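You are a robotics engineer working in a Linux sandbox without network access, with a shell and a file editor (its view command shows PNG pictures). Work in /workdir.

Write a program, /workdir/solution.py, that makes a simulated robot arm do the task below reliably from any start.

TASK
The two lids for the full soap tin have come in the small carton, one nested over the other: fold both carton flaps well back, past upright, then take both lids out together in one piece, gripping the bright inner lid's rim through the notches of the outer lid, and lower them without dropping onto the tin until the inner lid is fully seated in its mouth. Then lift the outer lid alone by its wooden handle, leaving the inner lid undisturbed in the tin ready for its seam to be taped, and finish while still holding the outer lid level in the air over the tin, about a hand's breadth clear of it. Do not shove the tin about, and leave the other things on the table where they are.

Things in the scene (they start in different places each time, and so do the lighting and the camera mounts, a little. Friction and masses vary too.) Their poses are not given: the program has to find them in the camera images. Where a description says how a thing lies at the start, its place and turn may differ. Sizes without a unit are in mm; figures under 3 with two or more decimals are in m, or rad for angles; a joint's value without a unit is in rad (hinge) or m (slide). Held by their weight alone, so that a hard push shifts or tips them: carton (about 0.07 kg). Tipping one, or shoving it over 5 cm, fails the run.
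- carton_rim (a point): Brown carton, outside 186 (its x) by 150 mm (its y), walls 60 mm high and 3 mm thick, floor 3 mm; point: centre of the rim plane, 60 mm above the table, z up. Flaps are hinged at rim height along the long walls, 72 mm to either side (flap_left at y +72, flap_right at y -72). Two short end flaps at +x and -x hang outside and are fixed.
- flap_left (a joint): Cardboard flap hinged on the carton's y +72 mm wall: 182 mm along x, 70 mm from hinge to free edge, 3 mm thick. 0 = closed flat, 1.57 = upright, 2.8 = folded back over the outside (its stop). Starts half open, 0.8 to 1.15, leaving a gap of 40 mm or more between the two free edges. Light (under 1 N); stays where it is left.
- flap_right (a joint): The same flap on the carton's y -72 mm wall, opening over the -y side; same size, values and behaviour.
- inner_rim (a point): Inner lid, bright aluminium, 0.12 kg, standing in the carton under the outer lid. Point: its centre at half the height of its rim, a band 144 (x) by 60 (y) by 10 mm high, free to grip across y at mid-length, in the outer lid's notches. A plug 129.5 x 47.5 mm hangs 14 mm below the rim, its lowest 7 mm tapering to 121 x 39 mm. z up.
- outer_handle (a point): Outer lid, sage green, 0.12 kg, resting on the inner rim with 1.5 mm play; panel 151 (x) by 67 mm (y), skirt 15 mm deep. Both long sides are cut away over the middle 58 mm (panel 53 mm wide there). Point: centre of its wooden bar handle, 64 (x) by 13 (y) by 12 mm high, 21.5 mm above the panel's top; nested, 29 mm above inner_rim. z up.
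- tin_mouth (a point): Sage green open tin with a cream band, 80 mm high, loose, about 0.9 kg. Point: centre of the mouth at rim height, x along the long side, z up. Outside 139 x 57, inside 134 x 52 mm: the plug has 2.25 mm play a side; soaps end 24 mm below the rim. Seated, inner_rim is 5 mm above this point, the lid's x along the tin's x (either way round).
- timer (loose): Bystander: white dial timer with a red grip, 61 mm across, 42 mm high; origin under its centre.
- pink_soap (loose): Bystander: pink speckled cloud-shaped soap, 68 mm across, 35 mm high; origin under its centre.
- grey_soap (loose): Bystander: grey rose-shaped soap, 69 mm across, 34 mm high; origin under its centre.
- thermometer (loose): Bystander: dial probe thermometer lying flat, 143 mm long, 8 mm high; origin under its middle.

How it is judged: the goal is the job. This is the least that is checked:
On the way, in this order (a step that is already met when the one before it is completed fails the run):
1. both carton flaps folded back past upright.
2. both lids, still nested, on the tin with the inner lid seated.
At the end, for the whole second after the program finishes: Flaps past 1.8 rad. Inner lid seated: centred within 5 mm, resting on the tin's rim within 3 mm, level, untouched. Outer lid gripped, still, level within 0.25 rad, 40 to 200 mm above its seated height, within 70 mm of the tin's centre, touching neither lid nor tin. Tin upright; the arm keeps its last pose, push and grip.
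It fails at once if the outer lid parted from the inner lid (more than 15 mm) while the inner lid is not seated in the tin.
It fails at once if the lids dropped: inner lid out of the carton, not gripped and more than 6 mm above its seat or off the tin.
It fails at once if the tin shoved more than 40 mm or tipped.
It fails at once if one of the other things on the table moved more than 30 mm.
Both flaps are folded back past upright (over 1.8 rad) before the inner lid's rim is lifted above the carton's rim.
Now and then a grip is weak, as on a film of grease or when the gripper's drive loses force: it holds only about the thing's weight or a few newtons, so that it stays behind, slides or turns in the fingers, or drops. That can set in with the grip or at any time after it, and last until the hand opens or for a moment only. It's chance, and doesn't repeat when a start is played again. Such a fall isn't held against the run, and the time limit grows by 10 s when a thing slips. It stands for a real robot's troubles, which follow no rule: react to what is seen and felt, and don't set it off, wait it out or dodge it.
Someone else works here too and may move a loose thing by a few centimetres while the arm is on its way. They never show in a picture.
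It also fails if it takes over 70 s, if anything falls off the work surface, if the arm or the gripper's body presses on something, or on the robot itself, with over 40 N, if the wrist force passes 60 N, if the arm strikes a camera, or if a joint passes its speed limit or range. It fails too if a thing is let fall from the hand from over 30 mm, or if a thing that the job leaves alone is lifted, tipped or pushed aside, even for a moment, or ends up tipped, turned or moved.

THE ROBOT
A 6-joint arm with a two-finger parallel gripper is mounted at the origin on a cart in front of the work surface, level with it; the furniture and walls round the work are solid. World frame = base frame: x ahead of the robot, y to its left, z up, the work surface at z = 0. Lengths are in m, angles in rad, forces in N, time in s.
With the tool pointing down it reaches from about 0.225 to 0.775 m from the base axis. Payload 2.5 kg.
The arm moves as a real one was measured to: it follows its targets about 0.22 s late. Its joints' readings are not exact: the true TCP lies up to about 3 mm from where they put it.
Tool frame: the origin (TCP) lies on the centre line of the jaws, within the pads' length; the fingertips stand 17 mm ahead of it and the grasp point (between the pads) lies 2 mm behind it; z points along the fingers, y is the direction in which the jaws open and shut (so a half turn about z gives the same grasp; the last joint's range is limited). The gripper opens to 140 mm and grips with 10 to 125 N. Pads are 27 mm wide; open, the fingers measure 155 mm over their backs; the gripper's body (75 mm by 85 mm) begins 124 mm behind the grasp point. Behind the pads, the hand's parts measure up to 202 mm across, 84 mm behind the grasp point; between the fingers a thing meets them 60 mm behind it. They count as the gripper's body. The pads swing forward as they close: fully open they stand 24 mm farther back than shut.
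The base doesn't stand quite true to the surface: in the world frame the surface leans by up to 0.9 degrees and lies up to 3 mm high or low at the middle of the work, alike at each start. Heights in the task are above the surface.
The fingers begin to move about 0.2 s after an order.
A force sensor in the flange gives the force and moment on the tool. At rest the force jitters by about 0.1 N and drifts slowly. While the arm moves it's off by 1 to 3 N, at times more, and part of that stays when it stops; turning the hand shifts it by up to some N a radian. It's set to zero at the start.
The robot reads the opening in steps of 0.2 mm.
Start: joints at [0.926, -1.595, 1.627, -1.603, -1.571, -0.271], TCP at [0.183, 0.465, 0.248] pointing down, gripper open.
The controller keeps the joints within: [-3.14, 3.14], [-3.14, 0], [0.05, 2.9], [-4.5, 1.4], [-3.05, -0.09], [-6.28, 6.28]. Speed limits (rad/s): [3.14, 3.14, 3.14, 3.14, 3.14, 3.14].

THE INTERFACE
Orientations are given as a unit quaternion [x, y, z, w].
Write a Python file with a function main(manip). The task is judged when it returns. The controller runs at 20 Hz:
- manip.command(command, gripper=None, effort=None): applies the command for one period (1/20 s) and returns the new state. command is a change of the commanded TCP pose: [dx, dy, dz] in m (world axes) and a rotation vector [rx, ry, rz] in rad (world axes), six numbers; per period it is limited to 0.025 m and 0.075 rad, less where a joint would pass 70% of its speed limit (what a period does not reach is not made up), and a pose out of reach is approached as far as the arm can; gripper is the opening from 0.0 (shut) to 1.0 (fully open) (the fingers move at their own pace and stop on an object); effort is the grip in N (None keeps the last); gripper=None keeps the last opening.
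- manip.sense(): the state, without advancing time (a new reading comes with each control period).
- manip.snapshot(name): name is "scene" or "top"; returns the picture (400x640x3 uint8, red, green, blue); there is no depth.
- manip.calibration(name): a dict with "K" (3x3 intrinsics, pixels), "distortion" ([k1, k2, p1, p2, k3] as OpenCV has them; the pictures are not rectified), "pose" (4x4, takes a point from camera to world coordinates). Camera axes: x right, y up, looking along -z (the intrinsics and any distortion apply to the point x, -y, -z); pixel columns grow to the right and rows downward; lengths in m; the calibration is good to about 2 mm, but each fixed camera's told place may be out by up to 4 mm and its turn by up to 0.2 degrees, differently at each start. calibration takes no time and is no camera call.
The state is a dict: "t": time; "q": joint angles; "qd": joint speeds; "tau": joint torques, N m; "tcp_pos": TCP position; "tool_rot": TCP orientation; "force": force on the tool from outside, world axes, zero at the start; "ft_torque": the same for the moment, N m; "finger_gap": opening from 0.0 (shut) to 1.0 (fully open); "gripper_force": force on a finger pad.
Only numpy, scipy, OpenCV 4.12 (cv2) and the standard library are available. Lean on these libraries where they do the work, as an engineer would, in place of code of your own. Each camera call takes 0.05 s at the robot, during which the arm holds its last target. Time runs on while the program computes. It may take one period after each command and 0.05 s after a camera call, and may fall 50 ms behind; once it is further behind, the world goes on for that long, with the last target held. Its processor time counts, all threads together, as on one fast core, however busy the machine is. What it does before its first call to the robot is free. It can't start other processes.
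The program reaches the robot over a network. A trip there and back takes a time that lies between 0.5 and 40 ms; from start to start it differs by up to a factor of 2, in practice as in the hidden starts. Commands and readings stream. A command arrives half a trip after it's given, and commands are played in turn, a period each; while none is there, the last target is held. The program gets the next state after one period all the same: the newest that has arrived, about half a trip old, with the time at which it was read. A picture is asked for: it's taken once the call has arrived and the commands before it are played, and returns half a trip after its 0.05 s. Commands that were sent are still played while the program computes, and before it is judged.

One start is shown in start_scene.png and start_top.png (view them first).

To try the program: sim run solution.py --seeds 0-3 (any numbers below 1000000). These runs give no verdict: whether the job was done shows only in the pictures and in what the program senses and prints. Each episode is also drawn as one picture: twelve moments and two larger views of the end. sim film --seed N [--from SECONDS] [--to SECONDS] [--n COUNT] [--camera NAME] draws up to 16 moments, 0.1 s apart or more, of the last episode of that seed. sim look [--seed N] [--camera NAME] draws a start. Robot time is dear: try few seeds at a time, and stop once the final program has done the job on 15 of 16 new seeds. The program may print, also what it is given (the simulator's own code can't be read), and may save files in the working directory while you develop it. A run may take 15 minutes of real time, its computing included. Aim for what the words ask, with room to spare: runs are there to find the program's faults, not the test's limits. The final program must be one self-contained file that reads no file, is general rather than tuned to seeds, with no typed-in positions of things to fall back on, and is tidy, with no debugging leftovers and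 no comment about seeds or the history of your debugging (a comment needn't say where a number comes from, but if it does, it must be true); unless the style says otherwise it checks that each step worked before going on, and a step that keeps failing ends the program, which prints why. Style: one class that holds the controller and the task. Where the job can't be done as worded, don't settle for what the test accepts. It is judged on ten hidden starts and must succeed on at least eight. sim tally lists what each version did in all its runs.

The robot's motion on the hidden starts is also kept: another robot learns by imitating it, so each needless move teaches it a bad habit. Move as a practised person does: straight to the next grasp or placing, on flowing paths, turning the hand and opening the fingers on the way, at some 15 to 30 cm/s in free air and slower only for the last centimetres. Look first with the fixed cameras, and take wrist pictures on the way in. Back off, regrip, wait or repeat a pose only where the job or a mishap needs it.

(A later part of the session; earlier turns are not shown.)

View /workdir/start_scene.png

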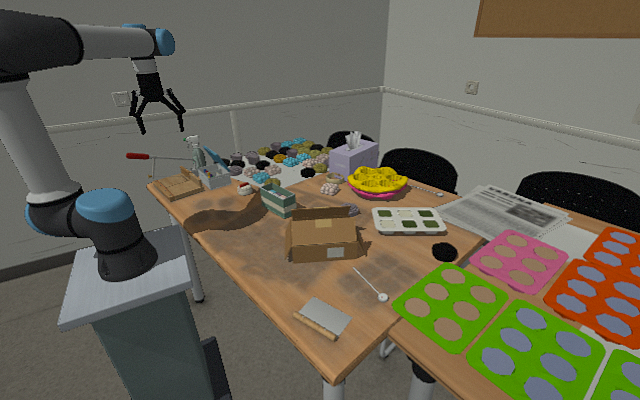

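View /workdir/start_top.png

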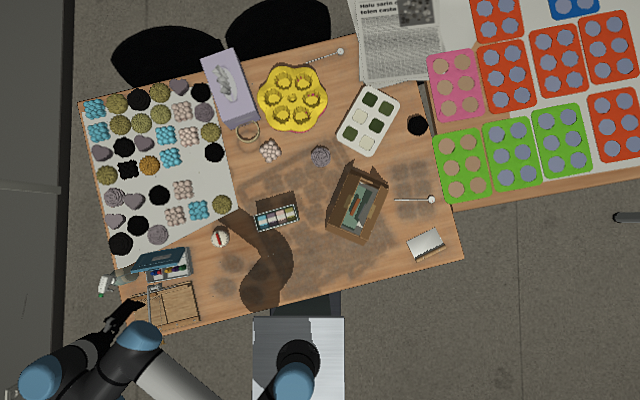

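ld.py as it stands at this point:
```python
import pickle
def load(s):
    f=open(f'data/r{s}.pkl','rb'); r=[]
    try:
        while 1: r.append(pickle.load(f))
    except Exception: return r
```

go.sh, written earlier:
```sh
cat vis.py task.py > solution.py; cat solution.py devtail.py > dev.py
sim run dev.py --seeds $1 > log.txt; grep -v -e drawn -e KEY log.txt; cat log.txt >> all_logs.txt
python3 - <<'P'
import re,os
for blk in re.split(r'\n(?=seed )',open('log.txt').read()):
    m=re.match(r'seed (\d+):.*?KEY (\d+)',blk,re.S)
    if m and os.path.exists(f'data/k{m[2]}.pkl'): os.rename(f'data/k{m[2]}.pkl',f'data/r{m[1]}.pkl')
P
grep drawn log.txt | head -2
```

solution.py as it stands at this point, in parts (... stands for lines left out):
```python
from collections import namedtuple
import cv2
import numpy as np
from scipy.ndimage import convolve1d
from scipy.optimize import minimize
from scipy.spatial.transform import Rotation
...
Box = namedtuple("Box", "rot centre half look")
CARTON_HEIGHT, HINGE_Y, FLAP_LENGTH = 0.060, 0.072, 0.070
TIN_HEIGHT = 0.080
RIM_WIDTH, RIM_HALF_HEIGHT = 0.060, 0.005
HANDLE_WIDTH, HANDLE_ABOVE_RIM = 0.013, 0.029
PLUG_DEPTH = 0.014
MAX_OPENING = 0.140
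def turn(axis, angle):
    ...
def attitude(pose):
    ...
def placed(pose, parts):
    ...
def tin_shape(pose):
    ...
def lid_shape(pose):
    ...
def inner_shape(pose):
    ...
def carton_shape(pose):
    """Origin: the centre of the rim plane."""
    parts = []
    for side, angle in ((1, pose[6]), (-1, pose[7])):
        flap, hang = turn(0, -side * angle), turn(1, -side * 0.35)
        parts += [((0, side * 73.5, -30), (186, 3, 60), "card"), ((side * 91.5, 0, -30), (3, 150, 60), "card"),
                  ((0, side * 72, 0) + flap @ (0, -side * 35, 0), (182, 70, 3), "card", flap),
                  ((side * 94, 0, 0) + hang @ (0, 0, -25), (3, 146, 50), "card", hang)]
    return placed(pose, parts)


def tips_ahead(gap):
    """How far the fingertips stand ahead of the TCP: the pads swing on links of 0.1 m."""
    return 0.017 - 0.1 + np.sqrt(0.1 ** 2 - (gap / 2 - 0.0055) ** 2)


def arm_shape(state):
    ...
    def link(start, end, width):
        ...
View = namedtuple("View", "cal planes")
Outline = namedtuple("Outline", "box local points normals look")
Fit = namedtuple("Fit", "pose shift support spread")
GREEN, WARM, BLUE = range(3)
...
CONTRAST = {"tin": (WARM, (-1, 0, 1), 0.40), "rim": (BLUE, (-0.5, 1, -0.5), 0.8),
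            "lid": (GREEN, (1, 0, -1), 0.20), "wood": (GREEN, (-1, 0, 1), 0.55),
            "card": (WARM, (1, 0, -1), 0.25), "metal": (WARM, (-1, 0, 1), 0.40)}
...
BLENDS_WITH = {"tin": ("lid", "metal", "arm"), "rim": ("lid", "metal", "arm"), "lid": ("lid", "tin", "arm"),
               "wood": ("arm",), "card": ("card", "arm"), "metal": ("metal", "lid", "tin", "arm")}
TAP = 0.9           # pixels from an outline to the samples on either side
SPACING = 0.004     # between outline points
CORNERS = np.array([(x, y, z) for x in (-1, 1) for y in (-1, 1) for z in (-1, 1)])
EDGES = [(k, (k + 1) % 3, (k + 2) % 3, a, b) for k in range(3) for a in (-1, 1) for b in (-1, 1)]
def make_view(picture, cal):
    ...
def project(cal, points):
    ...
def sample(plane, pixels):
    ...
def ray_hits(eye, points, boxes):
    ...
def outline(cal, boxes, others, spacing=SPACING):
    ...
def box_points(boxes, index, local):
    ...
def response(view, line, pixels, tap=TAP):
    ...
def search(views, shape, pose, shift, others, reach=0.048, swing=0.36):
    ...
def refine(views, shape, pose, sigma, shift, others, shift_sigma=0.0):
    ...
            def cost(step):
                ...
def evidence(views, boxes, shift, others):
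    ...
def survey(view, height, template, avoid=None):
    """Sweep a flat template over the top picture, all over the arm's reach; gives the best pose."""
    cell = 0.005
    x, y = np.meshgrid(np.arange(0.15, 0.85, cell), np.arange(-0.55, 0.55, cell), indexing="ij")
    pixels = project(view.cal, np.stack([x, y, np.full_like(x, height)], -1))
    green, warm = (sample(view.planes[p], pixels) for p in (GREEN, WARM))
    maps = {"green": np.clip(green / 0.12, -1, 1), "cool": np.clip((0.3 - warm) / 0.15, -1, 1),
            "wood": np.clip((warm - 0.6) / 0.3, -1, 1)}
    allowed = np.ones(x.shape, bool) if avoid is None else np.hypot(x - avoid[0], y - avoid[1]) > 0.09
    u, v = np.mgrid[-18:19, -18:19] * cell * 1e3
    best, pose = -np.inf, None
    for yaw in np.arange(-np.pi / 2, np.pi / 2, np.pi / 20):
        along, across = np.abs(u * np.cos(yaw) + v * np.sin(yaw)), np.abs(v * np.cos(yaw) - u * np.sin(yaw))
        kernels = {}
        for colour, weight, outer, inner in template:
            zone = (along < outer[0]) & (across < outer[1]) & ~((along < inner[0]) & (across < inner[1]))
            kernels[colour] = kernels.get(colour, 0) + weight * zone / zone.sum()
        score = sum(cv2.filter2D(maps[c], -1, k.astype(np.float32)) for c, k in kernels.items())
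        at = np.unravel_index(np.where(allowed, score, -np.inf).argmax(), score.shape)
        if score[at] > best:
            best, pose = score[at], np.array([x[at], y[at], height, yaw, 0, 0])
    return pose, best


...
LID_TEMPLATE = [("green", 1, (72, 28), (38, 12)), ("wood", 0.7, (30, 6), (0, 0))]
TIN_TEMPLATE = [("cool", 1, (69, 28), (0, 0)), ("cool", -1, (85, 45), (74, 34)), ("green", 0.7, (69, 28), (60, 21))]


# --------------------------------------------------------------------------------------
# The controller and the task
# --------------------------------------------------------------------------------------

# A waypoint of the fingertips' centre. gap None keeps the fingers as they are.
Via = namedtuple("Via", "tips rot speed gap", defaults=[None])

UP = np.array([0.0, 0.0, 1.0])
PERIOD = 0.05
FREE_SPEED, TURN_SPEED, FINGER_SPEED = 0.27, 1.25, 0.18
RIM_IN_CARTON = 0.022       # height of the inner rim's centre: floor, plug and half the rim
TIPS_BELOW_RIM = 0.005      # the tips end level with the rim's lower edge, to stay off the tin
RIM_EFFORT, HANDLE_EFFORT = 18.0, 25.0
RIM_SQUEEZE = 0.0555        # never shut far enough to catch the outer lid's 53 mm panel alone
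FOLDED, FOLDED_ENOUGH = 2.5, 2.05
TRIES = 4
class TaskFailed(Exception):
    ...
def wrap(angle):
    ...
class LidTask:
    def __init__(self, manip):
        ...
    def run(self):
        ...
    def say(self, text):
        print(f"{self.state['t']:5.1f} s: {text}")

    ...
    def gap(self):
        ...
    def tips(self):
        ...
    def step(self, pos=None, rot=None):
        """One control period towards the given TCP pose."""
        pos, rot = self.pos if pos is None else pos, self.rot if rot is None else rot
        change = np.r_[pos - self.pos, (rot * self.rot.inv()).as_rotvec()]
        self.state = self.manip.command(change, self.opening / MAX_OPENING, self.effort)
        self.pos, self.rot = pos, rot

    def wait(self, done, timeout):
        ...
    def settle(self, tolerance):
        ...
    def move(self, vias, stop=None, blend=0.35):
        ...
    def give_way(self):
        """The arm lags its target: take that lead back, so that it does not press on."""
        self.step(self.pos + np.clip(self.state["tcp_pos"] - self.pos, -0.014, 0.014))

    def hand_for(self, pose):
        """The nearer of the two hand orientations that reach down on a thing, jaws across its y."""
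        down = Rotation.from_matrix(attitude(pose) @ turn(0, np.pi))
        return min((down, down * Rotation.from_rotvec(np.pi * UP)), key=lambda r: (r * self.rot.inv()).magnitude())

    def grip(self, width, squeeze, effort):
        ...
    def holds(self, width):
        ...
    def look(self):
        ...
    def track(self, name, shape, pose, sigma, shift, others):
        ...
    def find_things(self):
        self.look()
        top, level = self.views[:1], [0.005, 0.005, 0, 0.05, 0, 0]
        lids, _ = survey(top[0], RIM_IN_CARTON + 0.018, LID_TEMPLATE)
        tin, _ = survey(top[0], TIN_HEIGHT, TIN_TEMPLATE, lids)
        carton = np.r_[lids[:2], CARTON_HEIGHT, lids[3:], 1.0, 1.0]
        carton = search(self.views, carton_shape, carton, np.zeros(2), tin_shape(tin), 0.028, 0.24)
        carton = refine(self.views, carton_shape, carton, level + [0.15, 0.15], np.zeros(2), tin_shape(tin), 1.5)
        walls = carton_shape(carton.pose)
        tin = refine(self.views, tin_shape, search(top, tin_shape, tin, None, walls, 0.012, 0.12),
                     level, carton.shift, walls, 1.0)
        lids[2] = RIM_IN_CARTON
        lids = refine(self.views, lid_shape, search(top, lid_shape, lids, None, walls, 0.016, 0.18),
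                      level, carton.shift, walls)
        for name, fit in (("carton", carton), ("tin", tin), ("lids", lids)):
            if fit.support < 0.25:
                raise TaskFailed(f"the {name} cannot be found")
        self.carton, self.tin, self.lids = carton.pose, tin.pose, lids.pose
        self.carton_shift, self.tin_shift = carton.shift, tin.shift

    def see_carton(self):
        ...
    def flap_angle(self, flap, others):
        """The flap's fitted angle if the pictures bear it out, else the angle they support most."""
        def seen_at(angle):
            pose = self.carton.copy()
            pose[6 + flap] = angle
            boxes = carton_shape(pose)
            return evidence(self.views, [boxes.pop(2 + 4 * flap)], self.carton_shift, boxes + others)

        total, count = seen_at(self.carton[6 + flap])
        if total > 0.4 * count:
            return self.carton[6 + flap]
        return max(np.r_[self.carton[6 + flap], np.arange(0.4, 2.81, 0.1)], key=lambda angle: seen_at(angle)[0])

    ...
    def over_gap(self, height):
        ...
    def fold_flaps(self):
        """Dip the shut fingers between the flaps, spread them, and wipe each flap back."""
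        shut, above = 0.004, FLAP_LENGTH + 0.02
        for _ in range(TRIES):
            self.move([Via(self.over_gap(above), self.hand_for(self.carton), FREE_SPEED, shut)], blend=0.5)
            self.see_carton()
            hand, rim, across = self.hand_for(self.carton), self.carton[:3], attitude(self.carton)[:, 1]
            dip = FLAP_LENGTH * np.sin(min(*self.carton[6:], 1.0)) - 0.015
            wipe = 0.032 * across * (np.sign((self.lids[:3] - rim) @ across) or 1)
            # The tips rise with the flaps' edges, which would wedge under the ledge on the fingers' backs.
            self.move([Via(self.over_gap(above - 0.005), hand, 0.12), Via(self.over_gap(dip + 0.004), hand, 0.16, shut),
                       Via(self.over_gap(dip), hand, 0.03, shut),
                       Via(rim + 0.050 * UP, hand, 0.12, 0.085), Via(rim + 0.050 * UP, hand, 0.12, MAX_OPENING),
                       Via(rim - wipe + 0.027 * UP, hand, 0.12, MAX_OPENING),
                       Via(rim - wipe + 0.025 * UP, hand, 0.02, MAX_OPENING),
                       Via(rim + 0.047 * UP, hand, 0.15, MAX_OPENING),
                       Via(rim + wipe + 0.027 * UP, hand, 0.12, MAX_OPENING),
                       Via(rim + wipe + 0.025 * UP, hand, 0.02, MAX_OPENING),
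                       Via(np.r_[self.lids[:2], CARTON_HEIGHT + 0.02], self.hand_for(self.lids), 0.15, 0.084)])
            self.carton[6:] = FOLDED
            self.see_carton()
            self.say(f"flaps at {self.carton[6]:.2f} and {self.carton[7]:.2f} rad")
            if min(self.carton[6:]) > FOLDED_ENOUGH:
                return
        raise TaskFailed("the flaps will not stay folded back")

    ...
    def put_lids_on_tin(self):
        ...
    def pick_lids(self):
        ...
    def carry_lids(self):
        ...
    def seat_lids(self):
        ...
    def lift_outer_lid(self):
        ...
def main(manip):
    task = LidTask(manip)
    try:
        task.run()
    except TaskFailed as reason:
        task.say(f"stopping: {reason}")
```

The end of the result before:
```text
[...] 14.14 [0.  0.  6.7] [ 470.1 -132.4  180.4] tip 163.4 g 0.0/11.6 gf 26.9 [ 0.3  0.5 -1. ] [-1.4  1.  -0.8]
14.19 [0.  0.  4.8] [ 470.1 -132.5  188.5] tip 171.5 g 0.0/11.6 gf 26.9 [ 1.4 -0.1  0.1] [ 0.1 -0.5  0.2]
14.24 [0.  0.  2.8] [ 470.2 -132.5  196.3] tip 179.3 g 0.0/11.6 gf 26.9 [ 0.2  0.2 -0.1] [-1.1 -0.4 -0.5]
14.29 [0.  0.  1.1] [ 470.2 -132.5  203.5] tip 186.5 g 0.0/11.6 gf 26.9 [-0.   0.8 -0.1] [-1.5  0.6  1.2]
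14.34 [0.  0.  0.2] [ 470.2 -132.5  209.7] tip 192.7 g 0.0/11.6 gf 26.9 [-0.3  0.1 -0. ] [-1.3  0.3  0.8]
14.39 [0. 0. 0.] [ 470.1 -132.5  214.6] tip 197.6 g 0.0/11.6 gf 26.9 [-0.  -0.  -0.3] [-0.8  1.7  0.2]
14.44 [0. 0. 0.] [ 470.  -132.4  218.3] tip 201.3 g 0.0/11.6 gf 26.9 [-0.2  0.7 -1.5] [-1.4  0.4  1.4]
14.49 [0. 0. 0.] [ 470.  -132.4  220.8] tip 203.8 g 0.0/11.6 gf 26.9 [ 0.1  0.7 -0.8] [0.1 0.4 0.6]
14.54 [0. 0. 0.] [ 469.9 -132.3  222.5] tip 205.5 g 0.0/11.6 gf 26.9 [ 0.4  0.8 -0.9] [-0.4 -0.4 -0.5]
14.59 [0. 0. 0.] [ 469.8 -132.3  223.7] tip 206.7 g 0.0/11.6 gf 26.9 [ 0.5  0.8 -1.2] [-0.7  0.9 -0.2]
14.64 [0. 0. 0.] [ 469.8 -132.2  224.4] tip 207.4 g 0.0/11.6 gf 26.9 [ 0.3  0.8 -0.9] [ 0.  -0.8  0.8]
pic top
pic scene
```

```bash
cd /workdir; cat > rp.py <<'E'
import sys,numpy as np,cv2
import solution as S
from ld import load
np.set_printoptions(precision=4,suppress=True,linewidth=200)
class M:
    def __init__(s,rec): s.r=rec; s.i=0; s.last=next(x[1] for x in rec if x[0]=='s'); s.pics={}
    def calibration(s,n): return next(x[2] for x in s.r if x[0]=='k' and x[1]==n)
    def sense(s):
        if s.i<len(s.r) and s.r[s.i][0]=='s': s.last=s.r[s.i][1]; s.i+=1
        return s.last
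    def command(s,*a):
        if s.i<len(s.r) and s.r[s.i][0]=='c': s.last=s.r[s.i][4]; s.i+=1
        return s.last
    def snapshot(s,n):
        while not(s.r[s.i][0]=='p' and s.r[s.i][1]==n): s.i+=1
        s.i+=1; s.pics[n]=s.r[s.i-1][2]; return s.pics[n]
def draw(m,name,shape,fit,others,f=5,r=39):
    cal=m.calibration(name); sh=fit.shift if name=='scene' else 0
    c=(S.project(cal,fit.pose[:3])).astype(int); 
    if shape is S.carton_shape: f,r=3,65
    x0,y0=c-r; im=cv2.resize(np.pad(m.pics[name],((99,99),(99,99),(0,0)))[y0+99:y0+99+2*r,x0+99:x0+99+2*r,::-1],None,fx=f,fy=f,interpolation=cv2.INTER_CUBIC)
    im=(255*(im/255.)**.7).astype(np.uint8)
    l=S.outline(cal,shape(fit.pose),others)
    if l is not None:
        for p in S.project(cal,l.points)+sh: cv2.circle(im,tuple(np.rint((p-(x0,y0)+.5)*f-.5).astype(int)),1,(255,0,255),-1)
    cv2.putText(im,'%s %.1f %.2f'%(shape.__name__,m.last['t'],fit.support),(3,14),0,.5,(0,255,255),1)
    return im
if __name__=='__main__':
  tiles=[]; orig=S.refine; t0,t1=float(sys.argv[1]),float(sys.argv[2])
  for seed in sys.argv[3:]:
    m=M(load(seed))
    def ref(views,shape,pose,sigma,shift,others,*a):
        fit=orig(views,shape,pose,sigma,shift,others,*a)
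        if t0<=m.last['t']<=t1:
            print(seed,shape.__name__,'%.1f'%m.last['t'],fit.pose,'d',fit.pose-pose,'%.2f'%fit.support)
            tiles.append(np.hstack([draw(m,n,shape,fit,others) for n in('top','scene')]))
        return fit
    S.refine=ref
    try: S.main(m)
    except IndexError: pass
  tiles=tiles[:8]
  if len(tiles)%2: tiles.append(tiles[0]*0)
  cv2.imwrite('z.png',np.vstack([np.hstack(tiles[i:i+2]) for i in range(0,len(tiles),2)]))
E
python3 rp.py 5 20 0 1
```

View /workdir/z.png

```text
0 carton_shape 6.5 [ 0.4656 -0.1397  0.06    0.6461  0.      0.      2.3312  2.4175] d [-0.0001  0.0003  0.      0.0018  0.      0.     -0.1688 -0.0825] 0.59
  6.5 s: flaps at 2.33 and 2.42 rad
0 lid_shape 6.5 [ 0.475  -0.1431  0.022   0.6198  0.      0.    ] d [-0.0007 -0.0016  0.      0.0022  0.      0.    ] 0.53
0 tin_shape 10.5 [ 0.5983  0.0934  0.08   -1.454   0.      0.    ] d [-0.0008 -0.0017  0.     -0.0034  0.      0.    ] 0.42
0 tin_shape 10.5 [ 0.5982  0.0918  0.08   -1.4575  0.      0.    ] d [-0.0009  0.0047  0.     -0.007   0.      0.    ] 0.42
0 lid_shape 10.5 [ 0.5995  0.0924  0.1355  1.6868  0.     -0.0457] d [ 0.0008 -0.0024  0.0008 -0.0023  0.     -0.0457] 0.73
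held [ 0.0008 -0.0024  0.0008 -0.0023  0.     -0.0457] 0.72623485 [0.0007 0.0007 0.0007 0.0085 0.     0.0124] 0.41613543 [0.0006 0.0008 0.     0.0103 0.     0.    ]
seated -0.0009007761447662743 [-1.1323  0.4227  7.1837]
 15.2 s: done True
1 carton_shape 6.1 [0.5958 0.139  0.06   0.5114 0.     0.     2.2564 2.4212] d [-0.0041  0.0058  0.     -0.0099  0.      0.     -0.2436 -0.0788] 0.65
1 carton_shape 6.1 [0.5956 0.1391 0.06   0.5111 0.     0.     2.2425 2.4235] d [-0.0003 -0.0021  0.     -0.0102  0.      0.     -0.2575 -0.0765] 0.65
  6.1 s: flaps at 2.26 and 2.42 rad
1 lid_shape 6.1 [0.5987 0.138  0.022  0.489  0.     0.    ] d [0.0007 0.001  0.     0.0002 0.     0.    ] 0.61
1 tin_shape 10.3 [ 0.4652 -0.1267  0.08    1.2099  0.      0.    ] d [ 0.0001 -0.0005  0.     -0.0022  0.      0.    ] 0.56
1 lid_shape 10.3 [ 0.4609 -0.1204  0.1345  1.2063  0.     -0.0125] d [-0.0043  0.0054 -0.0003 -0.0046  0.     -0.0125] 0.81
held [-0.0043  0.0054 -0.0003 -0.0046  0.     -0.0125] 0.8059453 [0.0004 0.0007 0.0009 0.0061 0.     0.0205] 0.5557451 [0.0007 0.0009 0.     0.0105 0.     0.    ]
seated 0.0019331273950311395 [-3.6107  1.4316 13.7988]
 14.8 s: done True
```

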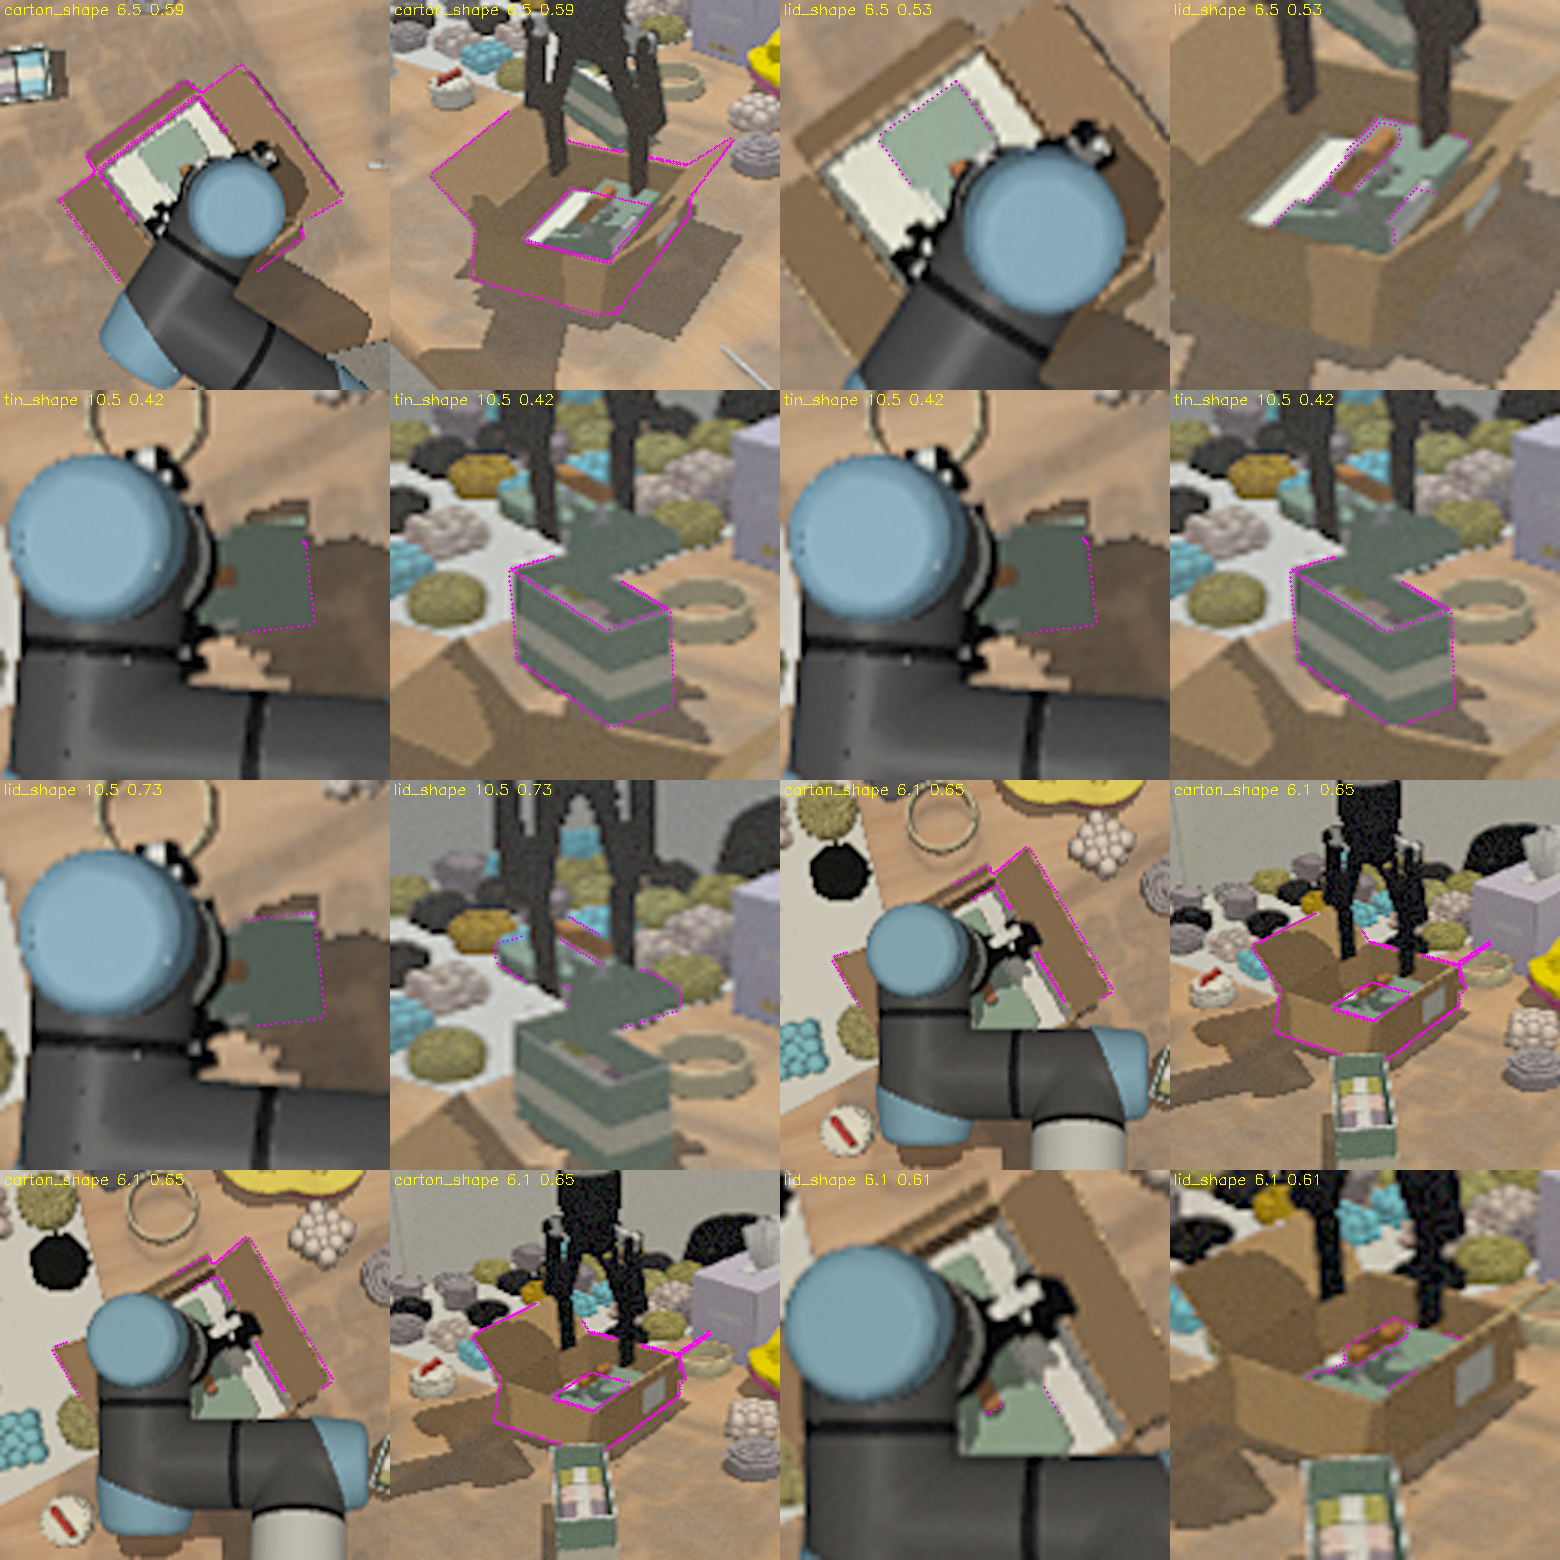

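```bash
cd /workdir; cat > fin.py <<'E'
import sys,cv2,numpy as np,solution as S
from ld import load
t=[]
for s in sys.argv[1:]:
    r=load(s); st=[x[4] for x in r if x[0]=='c'][-1]; row=[]
    for n,f,R in(('top',4,33),('scene',4,33)):
        cal=next(x[2] for x in r if x[0]=='k' and x[1]==n); im=[x[2] for x in r if x[0]=='p' and x[1]==n][-1]
        x0,y0=S.project(cal,np.r_[st['tcp_pos'][:2],0.115]).astype(int)-R
        im=cv2.resize(im[y0:y0+2*R,x0:x0+2*R,::-1],None,fx=f,fy=f,interpolation=cv2.INTER_CUBIC); im=(255*(im/255.)**.8).astype(np.uint8)
        cv2.putText(im,s,(3,14),0,.5,(0,255,255),1); row.append(im)
    t.append(np.hstack(row))
while len(t)%3: t.append(t[0]*0)
cv2.imwrite('z.png',np.vstack([np.hstack(t[i:i+3]) for i in range(0,len(t),3)]))
E
python3 fin.py 0 1
```

View /workdir/z.png

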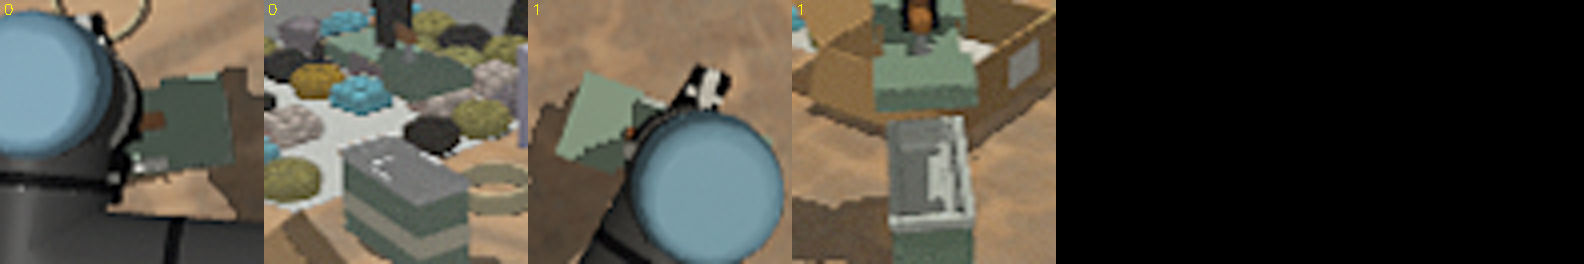

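```bash
cd /workdir; cat > task.py <<'E'


# --------------------------------------------------------------------------------------
# The controller and the task
# --------------------------------------------------------------------------------------

# A waypoint of the point between the fingertips. A gap of None leaves the fingers as they are.
Via = namedtuple("Via", "tips rot speed gap", defaults=[None])

UP = np.array([0.0, 0.0, 1.0])
PERIOD = 0.05
FREE_SPEED, TURN_SPEED, FINGER_SPEED = 0.27, 1.25, 0.16
BUMP_FORCE = 22.0
TRIES = 4

FOLDED, FOLDED_ENOUGH = 2.45, 2.05
RIM_ON_TABLE = PLUG_DEPTH + RIM_HALF_HEIGHT      # heights of the inner rim's centre
RIM_IN_CARTON = RIM_ON_TABLE + 0.003
RIM_SEATED = TIN_HEIGHT + RIM_HALF_HEIGHT
CARRY_HEIGHT = 0.135        # of the fingertips: the plug clears the folded flaps and the tin
OUTER_LIFT = 0.105

# How a lid is gripped: its width, the openings on the way in and when gripping, the force, and
# the fingertips' height over the inner rim's centre. On the rim the tips end at its lower edge,
# to stay off the tin, and never shut far enough to catch the outer lid's 53 mm panel alone.
Grip = namedtuple("Grip", "width approach squeeze effort height")
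RIM_GRIP = Grip(RIM_WIDTH, 0.084, 0.0555, 18.0, -RIM_HALF_HEIGHT - 0.0005)
HANDLE_GRIP = Grip(HANDLE_WIDTH, 0.036, 0.004, 25.0, HANDLE_ABOVE_RIM - 0.012)


class LidTask:
    def __init__(self, manip):
        self.manip = manip
        self.cals = {name: manip.calibration(name) for name in ("top", "scene")}
        self.state = manip.sense()
        # what the arm and the fingers were last told
        self.pos = np.array(self.state["tcp_pos"])
        self.rot = Rotation.from_quat(self.state["tool_rot"])
        self.opening, self.effort = self.gap, RIM_GRIP.effort
        # What was last seen. Poses are as the top camera has them; the shifts, in pixels, make the
        # scene camera agree, and the correction leads from a seen place to where the hand must go.
        self.views = self.arm = self.carton = self.tin = self.lid = None
        self.carton_shift = self.tin_shift = np.zeros(2)
        self.correction = np.zeros(3)

    def run(self):
        try:
            self.find_things()
            self.fold_flaps()
            self.put_lids_on_tin()
            self.lift_outer_lid()
        except RuntimeError as reason:
            self.say(f"stopping: {reason}")

    def say(self, text):
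        print(f"{self.state['t']:5.1f} s: {text}")

    # ---- motion ----

    @property
    def gap(self):
        return self.state["finger_gap"] * MAX_OPENING

    @property
    def tips(self):
        """Where the point between the fingertips is."""
        return self.state["tcp_pos"] + Rotation.from_quat(self.state["tool_rot"]).apply(UP) * tips_ahead(self.gap)

    def step(self, pos=None, rot=None):
        """One control period towards the given TCP pose."""
        pos, rot = self.pos if pos is None else pos, self.rot if rot is None else rot
        change = np.r_[pos - self.pos, (rot * self.rot.inv()).as_rotvec()]
        self.state = self.manip.command(change, self.opening / MAX_OPENING, self.effort)
        self.pos, self.rot = pos, rot

    def wait(self, done, timeout):
        for _ in range(round(timeout / PERIOD)):
            if done():
                break
            self.step()

    def settle(self, tolerance):
        self.wait(lambda: np.linalg.norm(self.state["tcp_pos"] - self.pos) < tolerance, 1.0)

    def give_way(self):
        """The arm lags its target: take that lead back, so that it does not press on."""
        self.step(self.pos + np.clip(self.state["tcp_pos"] - self.pos, -0.014, 0.014))

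    def move(self, vias, holding=None, blend=0.35):
        """Flow through the waypoints, rounding the corners over blend seconds.
        Stops and gives False on a bump, or if what is held by the given grip gets away."""
        start = self.rot
        knots, times = [np.r_[self.pos, 0, 0, 0, self.opening]], [0.0]
        for via in vias:
            tcp = via.tips - via.rot.apply(UP) * tips_ahead(self.gap if via.gap is None else via.gap)
            knots.append(np.r_[tcp, (via.rot * start.inv()).as_rotvec(), knots[-1][6] if via.gap is None else via.gap])
            leg = knots[-1] - knots[-2]
            times.append(times[-1] + max(np.linalg.norm(leg[:3]) / via.speed, np.linalg.norm(leg[3:6]) / TURN_SPEED,
                                         abs(leg[6]) / FINGER_SPEED, 1e-3))
        half = int(blend / PERIOD / 2)
        ticks = np.arange(1 - half, np.ceil(times[-1] / PERIOD) + half + 1) * PERIOD
        path = np.column_stack([np.interp(ticks, times, column) for column in np.transpose(knots)])
        window = np.hanning(2 * half + 3)[1:-1]
        limit = max(BUMP_FORCE, np.linalg.norm(self.state["force"]) + 10)
        for point in convolve1d(path, window / window.sum(), axis=0, mode="nearest"):
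            self.step(point[:3], Rotation.from_rotvec(point[3:6]) * start)
            self.opening = point[6]     # a period late: the fingers lag that much less than the arm
            if np.linalg.norm(self.state["force"]) > limit:
                self.give_way()
                self.give_way()
                self.say("bumped into something")
                return False
            if holding and not self.holds(holding):
                return False
        return True

    def hand_for(self, pose):
        """The nearer of the two hand orientations that reach down on a thing, jaws across its y."""
        down = Rotation.from_matrix(attitude(pose) @ turn(0, np.pi))
        turns = [down, down * Rotation.from_rotvec(np.pi * UP)]
        return min(turns, key=lambda rot: (rot * self.rot.inv()).magnitude())

    # ---- gripping ----

    def tips_for(self, pose, grip):
        return pose[:3] + self.correction + grip.height * attitude(pose)[:, 2]

    def reach_lid(self, grip):
        """Bring the open fingers down round the lid."""
        hand, axis = self.hand_for(self.lid), attitude(self.lid)[:, 2]
        swing = tips_ahead(grip.width) - tips_ahead(grip.approach)
        tips = self.tips_for(self.lid, grip) + swing * axis
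        route = [(tips + 0.05 * axis, 0.15), (tips + 0.015 * axis, 0.14), (tips, 0.06)]
        if np.linalg.norm((tips - self.tips)[:2]) > 0.04:
            route.insert(0, (np.r_[route[0][0][:2], max(CARRY_HEIGHT, route[0][0][2])], FREE_SPEED))
        if not self.move([Via(place, hand, speed, grip.approach) for place, speed in route]):
            return False
        self.settle(0.006)
        return True

    def close_on(self, grip):
        self.opening, self.effort = grip.squeeze, grip.effort
        self.wait(lambda: self.state["gripper_force"] > 0.8 * grip.effort or self.gap < grip.squeeze + 0.001, 0.8)
        return self.holds(grip) and self.gap < grip.width + 0.004

    def holds(self, grip):
        return self.gap > grip.width - 0.003

    # ---- seeing ----

    def look(self):
        pictures = {name: self.manip.snapshot(name) for name in self.cals}
        self.state = self.manip.sense()
        self.views = [make_view(pictures[name], cal) for name, cal in self.cals.items()]
        self.arm = arm_shape(self.state)

    def find_things(self):
        self.look()
        top, level, unshifted = self.views[:1], [0.005, 0.005, 0, 0.05, 0, 0], np.zeros(2)
        lid = survey(top[0], RIM_IN_CARTON + 0.018, LID_TEMPLATE)
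        tin = survey(top[0], TIN_HEIGHT, TIN_TEMPLATE, avoid=lid)
        carton = np.r_[lid[:2], CARTON_HEIGHT, lid[3:], 1.0, 1.0]
        carton = search(self.views, carton_shape, carton, unshifted, tin_shape(tin), 0.028, 0.24)
        carton = refine(self.views, carton_shape, carton, level + [0.15, 0.15], unshifted, tin_shape(tin), 1.5)
        walls = carton_shape(carton.pose)
        tin = search(top, tin_shape, tin, unshifted, walls, 0.012, 0.12)
        tin = refine(self.views, tin_shape, tin, level, carton.shift, walls, 1.0)
        lid[2] = RIM_IN_CARTON
        lid = search(top, lid_shape, lid, unshifted, walls, 0.016, 0.18)
        lid = refine(self.views, lid_shape, lid, level, carton.shift, walls)
        for name, fit in (("carton", carton), ("tin", tin), ("lids", lid)):
            if fit.support < 0.25:
                raise RuntimeError(f"the {name} cannot be found")
        self.carton, self.tin, self.lid = carton.pose, tin.pose, lid.pose
        self.carton_shift, self.tin_shift = carton.shift, tin.shift

    def track(self, name, shape, pose, sigma, shift, others):
        """The pose of a thing that may have been moved by some centimetres since it was last seen."""
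        fit = refine(self.views, shape, pose, sigma, shift, others)
        coarse = search(self.views, shape, pose, shift, others)
        if np.linalg.norm(coarse[:2] - fit.pose[:2]) > 0.005 or abs(coarse[3] - fit.pose[3]) > 0.06:
            rival = refine(self.views, shape, coarse, 2 * np.array(sigma), shift, others)
            if rival.support > fit.support + 0.05:
                self.say(f"the {name} moved by {1e3 * np.linalg.norm(rival.pose[:2] - pose[:2]):.0f} mm")
                fit = rival
        if fit.support < 0.2:
            raise RuntimeError(f"the {name} cannot be seen any more")
        return fit.pose

    def see_carton(self):
        """Look again at the carton and its flaps; the lids in it go where it goes."""
        self.look()
        before, others = self.carton, self.arm + tin_shape(self.tin)
        self.carton = self.track("carton", carton_shape, before, [0.003, 0.003, 0, 0.03, 0, 0, 0.15, 0.15],
                                 self.carton_shift, others)
        turned = self.carton[3] - before[3]
        self.lid[:3] = self.carton[:3] + turn(2, turned) @ (self.lid[:3] - before[:3])
        self.lid[3] += turned
        for flap in (0, 1):
            self.carton[6 + flap] = self.flap_angle(flap, others)

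    def flap_angle(self, flap, others):
        """The flap's fitted angle if the pictures bear it out, else the angle they support most."""
        def seen_at(angle):
            pose = self.carton.copy()
            pose[6 + flap] = angle
            boxes = carton_shape(pose)
            return evidence(self.views, [boxes.pop(flap)], self.carton_shift, boxes + others)

        total, count = seen_at(self.carton[6 + flap])
        if total > 0.4 * count:
            return self.carton[6 + flap]
        return max(np.r_[self.carton[6 + flap], np.arange(0.4, 2.81, 0.1)], key=lambda angle: seen_at(angle)[0])

    def lid_in_hand(self, grip):
        """The pose that the held lid would be seen in if it sat in the fingers as planned."""
        hand = Rotation.from_quat(self.state["tool_rot"]) * Rotation.from_rotvec((np.pi, 0, 0))
        yaw, pitch, roll = hand.as_euler("ZYX")
        return np.r_[self.tips - self.correction - grip.height * hand.apply(UP), yaw, roll, pitch]

    def see_held_lid(self, expected):
        """The held lid's pose: firm in the fingers, unless it is clearly seen to have turned or slid."""
        others = self.arm + carton_shape(self.carton) + tin_shape(self.tin)
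        firm = refine(self.views, lid_shape, expected, [0.005, 0.005, 0.001, 0.01, 0, 0], self.tin_shift, others)
        pitches = np.linspace(-0.9, 0.9, 13) if firm.support < 0.5 else [0.0]
        turned = max((firm.pose + (0, 0, 0, 0, 0, pitch) for pitch in pitches),
                     key=lambda pose: evidence(self.views, lid_shape(pose), self.tin_shift, others)[0])
        loose = refine(self.views, lid_shape, turned, [0.005, 0.005, 0.003, 0.01, 0, 0.12], self.tin_shift, others)
        print("  held", (firm.pose - expected).round(4), firm.support, (loose.pose - expected).round(4), loose.support)
        if loose.support > firm.support + 0.1:
            self.say(f"the lid has turned in the fingers by {loose.pose[5] - expected[5]:.2f} rad")
            return loose
        return firm

    def find_lid_again(self, grip):
        """After a slip: open the hand and see where the lid lies now."""
        above = np.r_[self.tips[:2], max(self.tips[2], self.lid[2] + 0.06)]
        level = self.hand_for(self.lid * (1, 1, 1, 1, 0, 0))
        self.opening = max(self.opening, grip.approach)
        self.move([Via(above, self.rot, 0.15, self.opening)])
        self.look()
        fit = self.fit_lying_lid([self.lid])
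        if fit.support < 0.5:
            # it has fallen, and the wrist hides what is below it: draw back towards the base
            reach = np.linalg.norm(above[:2])
            back = np.r_[above[:2] * max(reach - 0.16, 0.27) / reach, 0.19]
            self.move([Via(np.r_[above[:2], max(above[2], 0.16)], self.rot, 0.2), Via(back, level, FREE_SPEED)])
            self.settle(0.01)
            self.look()
            self.carton = refine(self.views, carton_shape, self.carton, [0.008, 0.008, 0, 0.06, 0, 0, 0.2, 0.2],
                                 self.carton_shift, self.arm).pose
            seen = survey(self.views[0], 0.07, LID_TEMPLATE)
            eye = self.cals["top"]["pose"][:3, 3]
            fit = self.fit_lying_lid([np.r_[seen[:2] + (eye - seen[:3])[:2] * (z - 0.052) / (eye[2] - 0.07), z, seen[3:]]
                                      for z in np.arange(0.008, 0.11, 0.011)])
        if fit.support < 0.3:
            raise RuntimeError("the fallen lid cannot be found")
        if attitude(fit.pose)[2, 2] < np.cos(0.6):
            raise RuntimeError("the fallen lid lies too steeply to be gripped")
        self.lid = fit.pose
        print("  found", self.lid.round(4), fit.support)

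    def fit_lying_lid(self, guesses):
        """The best fit from these guesses; a lid that is nearly flat on something is taken to be so."""
        others = self.arm + carton_shape(self.carton) + tin_shape(self.tin)
        shift = (self.tin_shift + self.carton_shift) / 2
        fits = []
        for guess in guesses:
            guess = search(self.views[:1], lid_shape, guess, shift, others, 0.008, 0.06)
            fits.append(refine(self.views, lid_shape, guess, [0.006, 0.006, 0.008, 0.08, 0.15, 0.15], shift, others))
        fit = max(fits, key=lambda fit: fit.support)
        fit = refine(self.views, lid_shape, fit.pose, [0.006, 0.006, 0.008, 0.08, 0.15, 0.15], shift, others)
        inside = np.all(np.abs((fit.pose[:3] - self.carton[:3]) @ attitude(self.carton))[:2] < (0.09, 0.07))
        rest = min((0.0075, RIM_IN_CARTON if inside else RIM_ON_TABLE, RIM_SEATED), key=lambda z: abs(z - fit.pose[2]))
        flat = refine(self.views, lid_shape, np.r_[fit.pose[:2], rest, fit.pose[3], 0, 0],
                      [0.004, 0.004, 0, 0.04, 0, 0], shift, others)
        return flat if abs(rest - fit.pose[2]) < 0.006 and flat.support > fit.support - 0.08 else fit

    def inner_lid_on_tin(self):
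        """Whether the scene camera sees grey metal all over the tin's mouth, and no green or soap."""
        view = self.views[1]
        x, y = np.meshgrid(np.linspace(-0.06, 0.06, 13), np.linspace(-0.018, 0.018, 5))
        points = self.tin[:3] + np.c_[x.ravel(), y.ravel(), np.full(x.size, 0.01)] @ attitude(self.tin).T
        hits = ray_hits(view.cal["pose"][:3, 3], points, self.arm + carton_shape(self.carton))
        pixels = project(view.cal, points)[None] + self.tin_shift
        grey = (np.abs(sample(view.planes[GREEN], pixels)) < 0.11)[0] | (hits.min(0) < 1)
        print("  grey", grey.mean())
        return grey.mean() > 0.7

    # ---- the flaps ----

    def over_gap(self, height):
        """The point midway between the flaps' free edges, at this height over the carton's rim."""
        edges = HINGE_Y - FLAP_LENGTH * np.cos(np.minimum(self.carton[6:], np.pi / 2))
        return self.carton[:3] + attitude(self.carton) @ (0, (edges[0] - edges[1]) / 2, height)

    def fold_flaps(self):
        """Dip the shut fingers between the flaps, spread them, and wipe each flap back."""
        shut, above = 0.004, FLAP_LENGTH + 0.02
        for _ in range(TRIES):
            self.move([Via(self.over_gap(above), self.hand_for(self.carton), FREE_SPEED, shut)], blend=0.5)
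            self.see_carton()
            hand, rim, across = self.hand_for(self.carton), self.carton[:3], attitude(self.carton)[:, 1]
            lower = min(*self.carton[6:], 1.15)
            dip = FLAP_LENGTH * np.sin(lower) - 0.026
            near = max(2 * (HINGE_Y - FLAP_LENGTH * np.cos(lower) - 0.017), shut)
            wipe = 0.034 * across * (np.sign((self.lid[:3] - rim) @ across) or 1)
            # As they spread, the tips rise with the flaps' edges, which would otherwise stick on
            # the fingers' backs or wedge under the ledge there.
            route = [(self.over_gap(above - 0.01), 0.12, shut), (self.over_gap(dip + 0.006), 0.17, shut),
                     (rim + dip * UP, 0.07, near), (rim + min(dip + 0.024, 0.052) * UP, 0.06, near + 0.054),
                     (rim + 0.051 * UP, 0.12, MAX_OPENING),
                     (rim - wipe + 0.026 * UP, 0.12, MAX_OPENING), (rim - wipe + 0.023 * UP, 0.02, MAX_OPENING),
                     (rim + 0.045 * UP, 0.15, MAX_OPENING),
                     (rim + wipe + 0.026 * UP, 0.12, MAX_OPENING), (rim + wipe + 0.023 * UP, 0.02, MAX_OPENING)]
            over_lid = Via(np.r_[self.lid[:2], CARTON_HEIGHT + 0.02], self.hand_for(self.lid), 0.15, RIM_GRIP.approach)
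            if self.move([Via(tips, hand, speed, gap) for tips, speed, gap in route] + [over_lid]):
                self.carton[6:] = FOLDED
                self.see_carton()
                self.say(f"the flaps stand at {self.carton[6]:.2f} and {self.carton[7]:.2f} rad")
                if min(self.carton[6:]) > FOLDED_ENOUGH:
                    return
            self.move([Via(np.r_[self.tips[:2], CARTON_HEIGHT + above], self.rot, 0.15)])
        raise RuntimeError("the flaps cannot be folded back")

    # ---- both lids onto the tin ----

    def seated_pose(self):
        return np.r_[self.tin[:2], RIM_SEATED, self.tin[3:]]

    def put_lids_on_tin(self):
        self.lid = self.track("lids", lid_shape, self.lid, [0.002, 0.002, 0, 0.02, 0, 0], self.carton_shift,
                              self.arm + carton_shape(self.carton))
        for _ in range(TRIES):
            if self.reach_lid(RIM_GRIP) and self.close_on(RIM_GRIP) and self.carry_lids() and self.seat_lids():
                self.lid = self.seated_pose()
                return self.say("the inner lid is seated")
            self.say("the lids are not held")
            self.find_lid_again(RIM_GRIP)
            offset = self.lid - self.seated_pose()
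            if np.linalg.norm(offset[:2]) < 0.005 and abs(offset[2]) < 0.001 and not offset[4:].any():
                return self.say("they have slid into their seat")
        raise RuntimeError("the lids keep slipping from the fingers")

    def carry_lids(self):
        start, over_tin = self.tips, np.r_[self.tips_for(self.seated_pose(), RIM_GRIP)[:2], CARRY_HEIGHT - 0.005]
        return self.move([Via(start + 0.01 * UP, self.rot, 0.06), Via(np.r_[start[:2], CARRY_HEIGHT], self.rot, 0.2),
                          Via(over_tin, self.hand_for(self.tin), FREE_SPEED)], RIM_GRIP, blend=0.5)

    def seat_lids(self):
        """Line the held lids up with the tin by sight and lower them. False if they get away."""
        for _ in range(TRIES):
            self.settle(0.003)
            self.look()
            expected = self.lid_in_hand(RIM_GRIP)
            others = self.arm + carton_shape(self.carton) + lid_shape(expected) + inner_shape(expected)
            self.tin = self.track("tin", tin_shape, self.tin, [0.0015, 0.0015, 0, 0.015, 0, 0], self.tin_shift, others)
            held = self.see_held_lid(expected).pose
            held[3:5] = expected[3:5]       # the pads leave it no freedom but to pitch
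            self.correction[:2] += (expected - held)[:2] if held[5] == expected[5] else 0.0
            # the motion that takes the lids from where they are to their seat
            lids = Rotation.from_matrix(attitude(held) @ turn(0, np.pi))
            swing = self.hand_for(self.tin) * lids.inv()
            hand = swing * Rotation.from_quat(self.state["tool_rot"])
            seat = self.seated_pose()[:3] + self.correction + swing.apply(self.tips - self.correction - held[:3])
            aside = np.linalg.norm((seat - self.tips)[:2])
            if not self.move([Via(seat + (0.035 if aside < 0.012 else 0.045) * UP, hand, 0.12),
                              Via(seat + (PLUG_DEPTH + 0.002) * UP, hand, 0.08)], RIM_GRIP, blend=0.25):
                if not self.holds(RIM_GRIP):
                    return False
            elif self.press_home(seat):
                return True
            if not self.move([Via(np.r_[self.tips[:2], CARRY_HEIGHT - 0.005], self.rot, 0.1)], RIM_GRIP):
                return False
            self.say("the plug did not go in")
        raise RuntimeError("the inner lid cannot be seated")

    def press_home(self, seat):
        """Lower the plug by feel, yielding to its taper. True if it stops at the height of the seat."""
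        calm = self.state["force"]
        for _ in range(round(5.0 / PERIOD)):
            if not self.holds(RIM_GRIP):
                return False
            force = self.state["force"] - calm
            push = np.linalg.norm(force[:2])
            wedged = push > max(1.5, 0.4 * force[2])
            slide = np.r_[force[:2], 0] / push * min(0.0001 * push, 0.0005) if wedged else np.zeros(3)
            left = self.tips[2] - seat[2]
            if force[2] > 3.5:
                self.give_way()
                print("  touch", round(left, 4), force.round(1))
                if left < 0.004 or not wedged:
                    return left < 0.004
                self.step(self.pos + slide)
            elif left < -0.008:
                return False
            else:
                lead = left - (self.state["tcp_pos"][2] - self.pos[2])
                self.step(self.pos + slide - PERIOD * (0.022 if lead > 0.004 else 0.007) * UP)
        return False

    # ---- the outer lid off again ----

    def shift_to_handle(self):
        """Let go of the rim and slide the fingers up to the handle."""
        tips = self.tips + (HANDLE_GRIP.height - RIM_GRIP.height) * UP
        self.opening = RIM_WIDTH + 0.014
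        self.wait(lambda: self.gap > RIM_WIDTH + 0.002, 1.0)
        return self.move([Via(tips, self.rot, 0.1, self.opening), Via(tips, self.rot, 0.1, HANDLE_GRIP.approach)],
                         blend=0.25)

    def lift_outer_lid(self):
        at_handle = self.shift_to_handle() if self.gap < RIM_WIDTH + 0.004 else self.reach_lid(HANDLE_GRIP)
        for attempt in range(TRIES):
            if attempt:
                self.say("the outer lid is not held")
                self.find_lid_again(HANDLE_GRIP)
                at_handle = self.reach_lid(HANDLE_GRIP)
            if at_handle and self.close_on(HANDLE_GRIP) and self.raise_outer_lid():
                if not self.inner_lid_on_tin():
                    raise RuntimeError("the inner lid has not stayed in the tin")
                return self.say("done: the outer lid is held over the tin")
        raise RuntimeError("the outer lid keeps slipping from the fingers")

    def raise_outer_lid(self):
        start, goal = self.tips, self.tips_for(self.seated_pose(), HANDLE_GRIP) + OUTER_LIFT * UP
        route = [Via(start + 0.015 * UP, self.rot, 0.05)]
        if np.linalg.norm((goal - start)[:2]) > 0.015:
            route.append(Via(np.r_[start[:2], CARRY_HEIGHT + 0.02], self.rot, 0.17))
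        else:
            goal[:2] = start[:2]
        if not self.move(route + [Via(goal, self.hand_for(self.tin), 0.17)], HANDLE_GRIP):
            return False
        self.settle(0.003)
        self.look()
        held = self.see_held_lid(self.lid_in_hand(HANDLE_GRIP))
        if abs(held.pose[5]) > 0.1:
            level = Rotation.from_matrix(turn(2, held.pose[3]) @ attitude(held.pose).T) * self.rot
            self.move([Via(goal, level, 0.1)], HANDLE_GRIP)
            self.settle(0.002)
        self.step()
        return self.holds(HANDLE_GRIP)


def main(manip):
    LidTask(manip).run()
E
python3 - <<'E'
t=open('vis.py').read()
a=t.index('    """Origin: the centre of the rim plane."""'); b=t.index("def tips_ahead")
t=t[:a]+'''    """Origin: the centre of the rim plane. The two hinged flaps come first."""
    flaps, walls = [], []
    for side, angle in ((1, pose[6]), (-1, pose[7])):
        flap, hang = turn(0, -side * angle), turn(1, -side * 0.35)
        flaps.append(((0, side * 72, 0) + flap @ (0, -side * 35, 0), (182, 70, 3), "card", flap))
        walls += [((0, side * 73.5, -30), (186, 3, 60), "card"), ((side * 91.5, 0, -30), (3, 150, 60), "card"),
                  ((side * 94, 0, 0) + hang @ (0, 0, -25), (3, 146, 50), "card", hang)]
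    return placed(pose, flaps + walls)


'''+t[b:]
t=t.replace("    return pose, best\n","    return pose\n")
open('vis.py','w').write(t)
E
cat vis.py task.py > solution.py; python3 rp.py 9 20 0 1 | grep -v shape; bash go.sh 1-4
```

```text
  6.5 s: the flaps stand at 2.33 and 2.42 rad
  held [ 0.0013 -0.0029 -0.0004 -0.0084  0.      0.    ] 0.6852666 [ 0.0005 -0.0024  0.0012 -0.0058  0.     -0.063 ] 0.73675525
  touch -0.0008 [-1.   0.8  7.2]
 12.5 s: the inner lid is seated
  held [-0.0004 -0.0002  0.0001 -0.0036  0.      0.    ] 0.61170864 [-0.0003 -0.0004 -0.0004 -0.0077  0.      0.0164] 0.62191266
  grey 1.0
 15.2 s: done: the outer lid is held over the tin
  6.1 s: the flaps stand at 2.25 and 2.42 rad
  held [-0.0044  0.0053 -0.0007 -0.0047  0.      0.    ] 0.7988617 [-0.0043  0.0058 -0.0018 -0.0069  0.     -0.0068] 0.79694664
  touch 0.0017 [-3.   1.2 13.8]
 11.9 s: the inner lid is seated
  held [ 0.0011 -0.0016 -0.0013 -0.0019  0.      0.    ] 0.85799325 [ 0.0014 -0.0011 -0.0018 -0.0025  0.     -0.0183] 0.8647965
  grey 1.0
 14.8 s: done: the outer lid is held over the tin
seed 1: ran (16.22 s, 0.33 s of it while the program computed)
  peaks (forces smoothed over 0.04 s; joint_speed as a share of its limit): {'wrist_N': 11.49, 'joint_speed': 0.38}
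  printed:
      6.4 s: the flaps stand at 2.46 and 2.44 rad
      held [-0.0042  0.0057 -0.0007 -0.0042  0.      0.    ] 0.7985621 [-0.0041  0.0062 -0.0004 -0.0067  0.     -0.0322] 0.8072965
      touch 0.0016 [-1.4  0.2  7. ]
     12.1 s: the inner lid is seated
      held [ 0.0011 -0.0018 -0.0015 -0.0038  0.      0.    ] 0.8583359 [ 0.0014 -0.0011 -0.0024 -0.0048  0.     -0.0086] 0.8614927
      grey 1.0
     14.9 s: done: the outer lid is held over the tin
seed 2: ran (17.14 s, 0.35 s of it while the program computed)
  peaks (forces smoothed over 0.04 s; joint_speed as a share of its limit): {'wrist_N': 12.41, 'joint_speed': 0.41}
  printed:
      7.3 s: the flaps stand at 2.46 and 2.47 rad
      held [ 0.0011 -0.0022 -0.0003 -0.0039  0.      0.    ] 0.800103 [ 0.0011 -0.0021 -0.0006 -0.005   0.     -0.0128] 0.804778
      touch 0.0002 [-1.5  0.3  8.6]
     13.0 s: the inner lid is seated
      held [ 0.0003  0.0015  0.0002 -0.0047  0.      0.    ] 0.6716652 [ 0.0005  0.0012  0.0007 -0.0094  0.      0.0092] 0.6756297
      grey 1.0
     15.8 s: done: the outer lid is held over the tin
seed 3: ran (16.92 s, 0.42 s of it while the program computed)
  peaks (forces smoothed over 0.04 s; joint_speed as a share of its limit): {'wrist_N': 8.33, 'joint_speed': 0.3}
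  printed:
      6.7 s: the flaps stand at 2.34 and 2.51 rad
      held [ 0.0013 -0.0037 -0.0018 -0.0017  0.      0.    ] 0.76409775 [ 0.0012 -0.0022 -0.0042 -0.0053  0.      0.0041] 0.77852917
      touch 0.0066 [2.8 2.4 3.6]
      touch 0.0001 [-1.3  1.2  6.6]
     12.8 s: the inner lid is seated
      held [-0.0032 -0.0013 -0.0011 -0.0015  0.      0.    ] 0.79437953 [-0.0027 -0.0001 -0.0022 -0.004   0.     -0.0009] 0.7942735
      grey 1.0
     15.6 s: done: the outer lid is held over the tin
seed 4: ran (16.72 s, 0.35 s of it while the program computed)
  peaks (forces smoothed over 0.04 s; joint_speed as a share of its limit): {'wrist_N': 9.08, 'joint_speed': 0.23}
  printed:
      6.7 s: the flaps stand at 2.42 and 2.47 rad
      held [ 0.0018 -0.0003 -0.0005 -0.0039  0.      0.    ] 0.5491707 [ 0.0018  0.0002 -0.0012 -0.0072  0.      0.0065] 0.55585074
      touch -0.0003 [-0.5  0.3  5.5]
     12.6 s: the inner lid is seated
      held [ 0.0006  0.0008 -0.0006 -0.0051  0.      0.    ] 0.6559037 [ 0.0007  0.0013 -0.0011 -0.0074  0.      0.0143] 0.66375864
      grey 1.0
     15.4 s: done: the outer lid is held over the tin
4 run
seed 1 drawn, picture: /workdir/pics/film_31_1.png
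seed 2 drawn, picture: /workdir/pics/film_31_2.png
```

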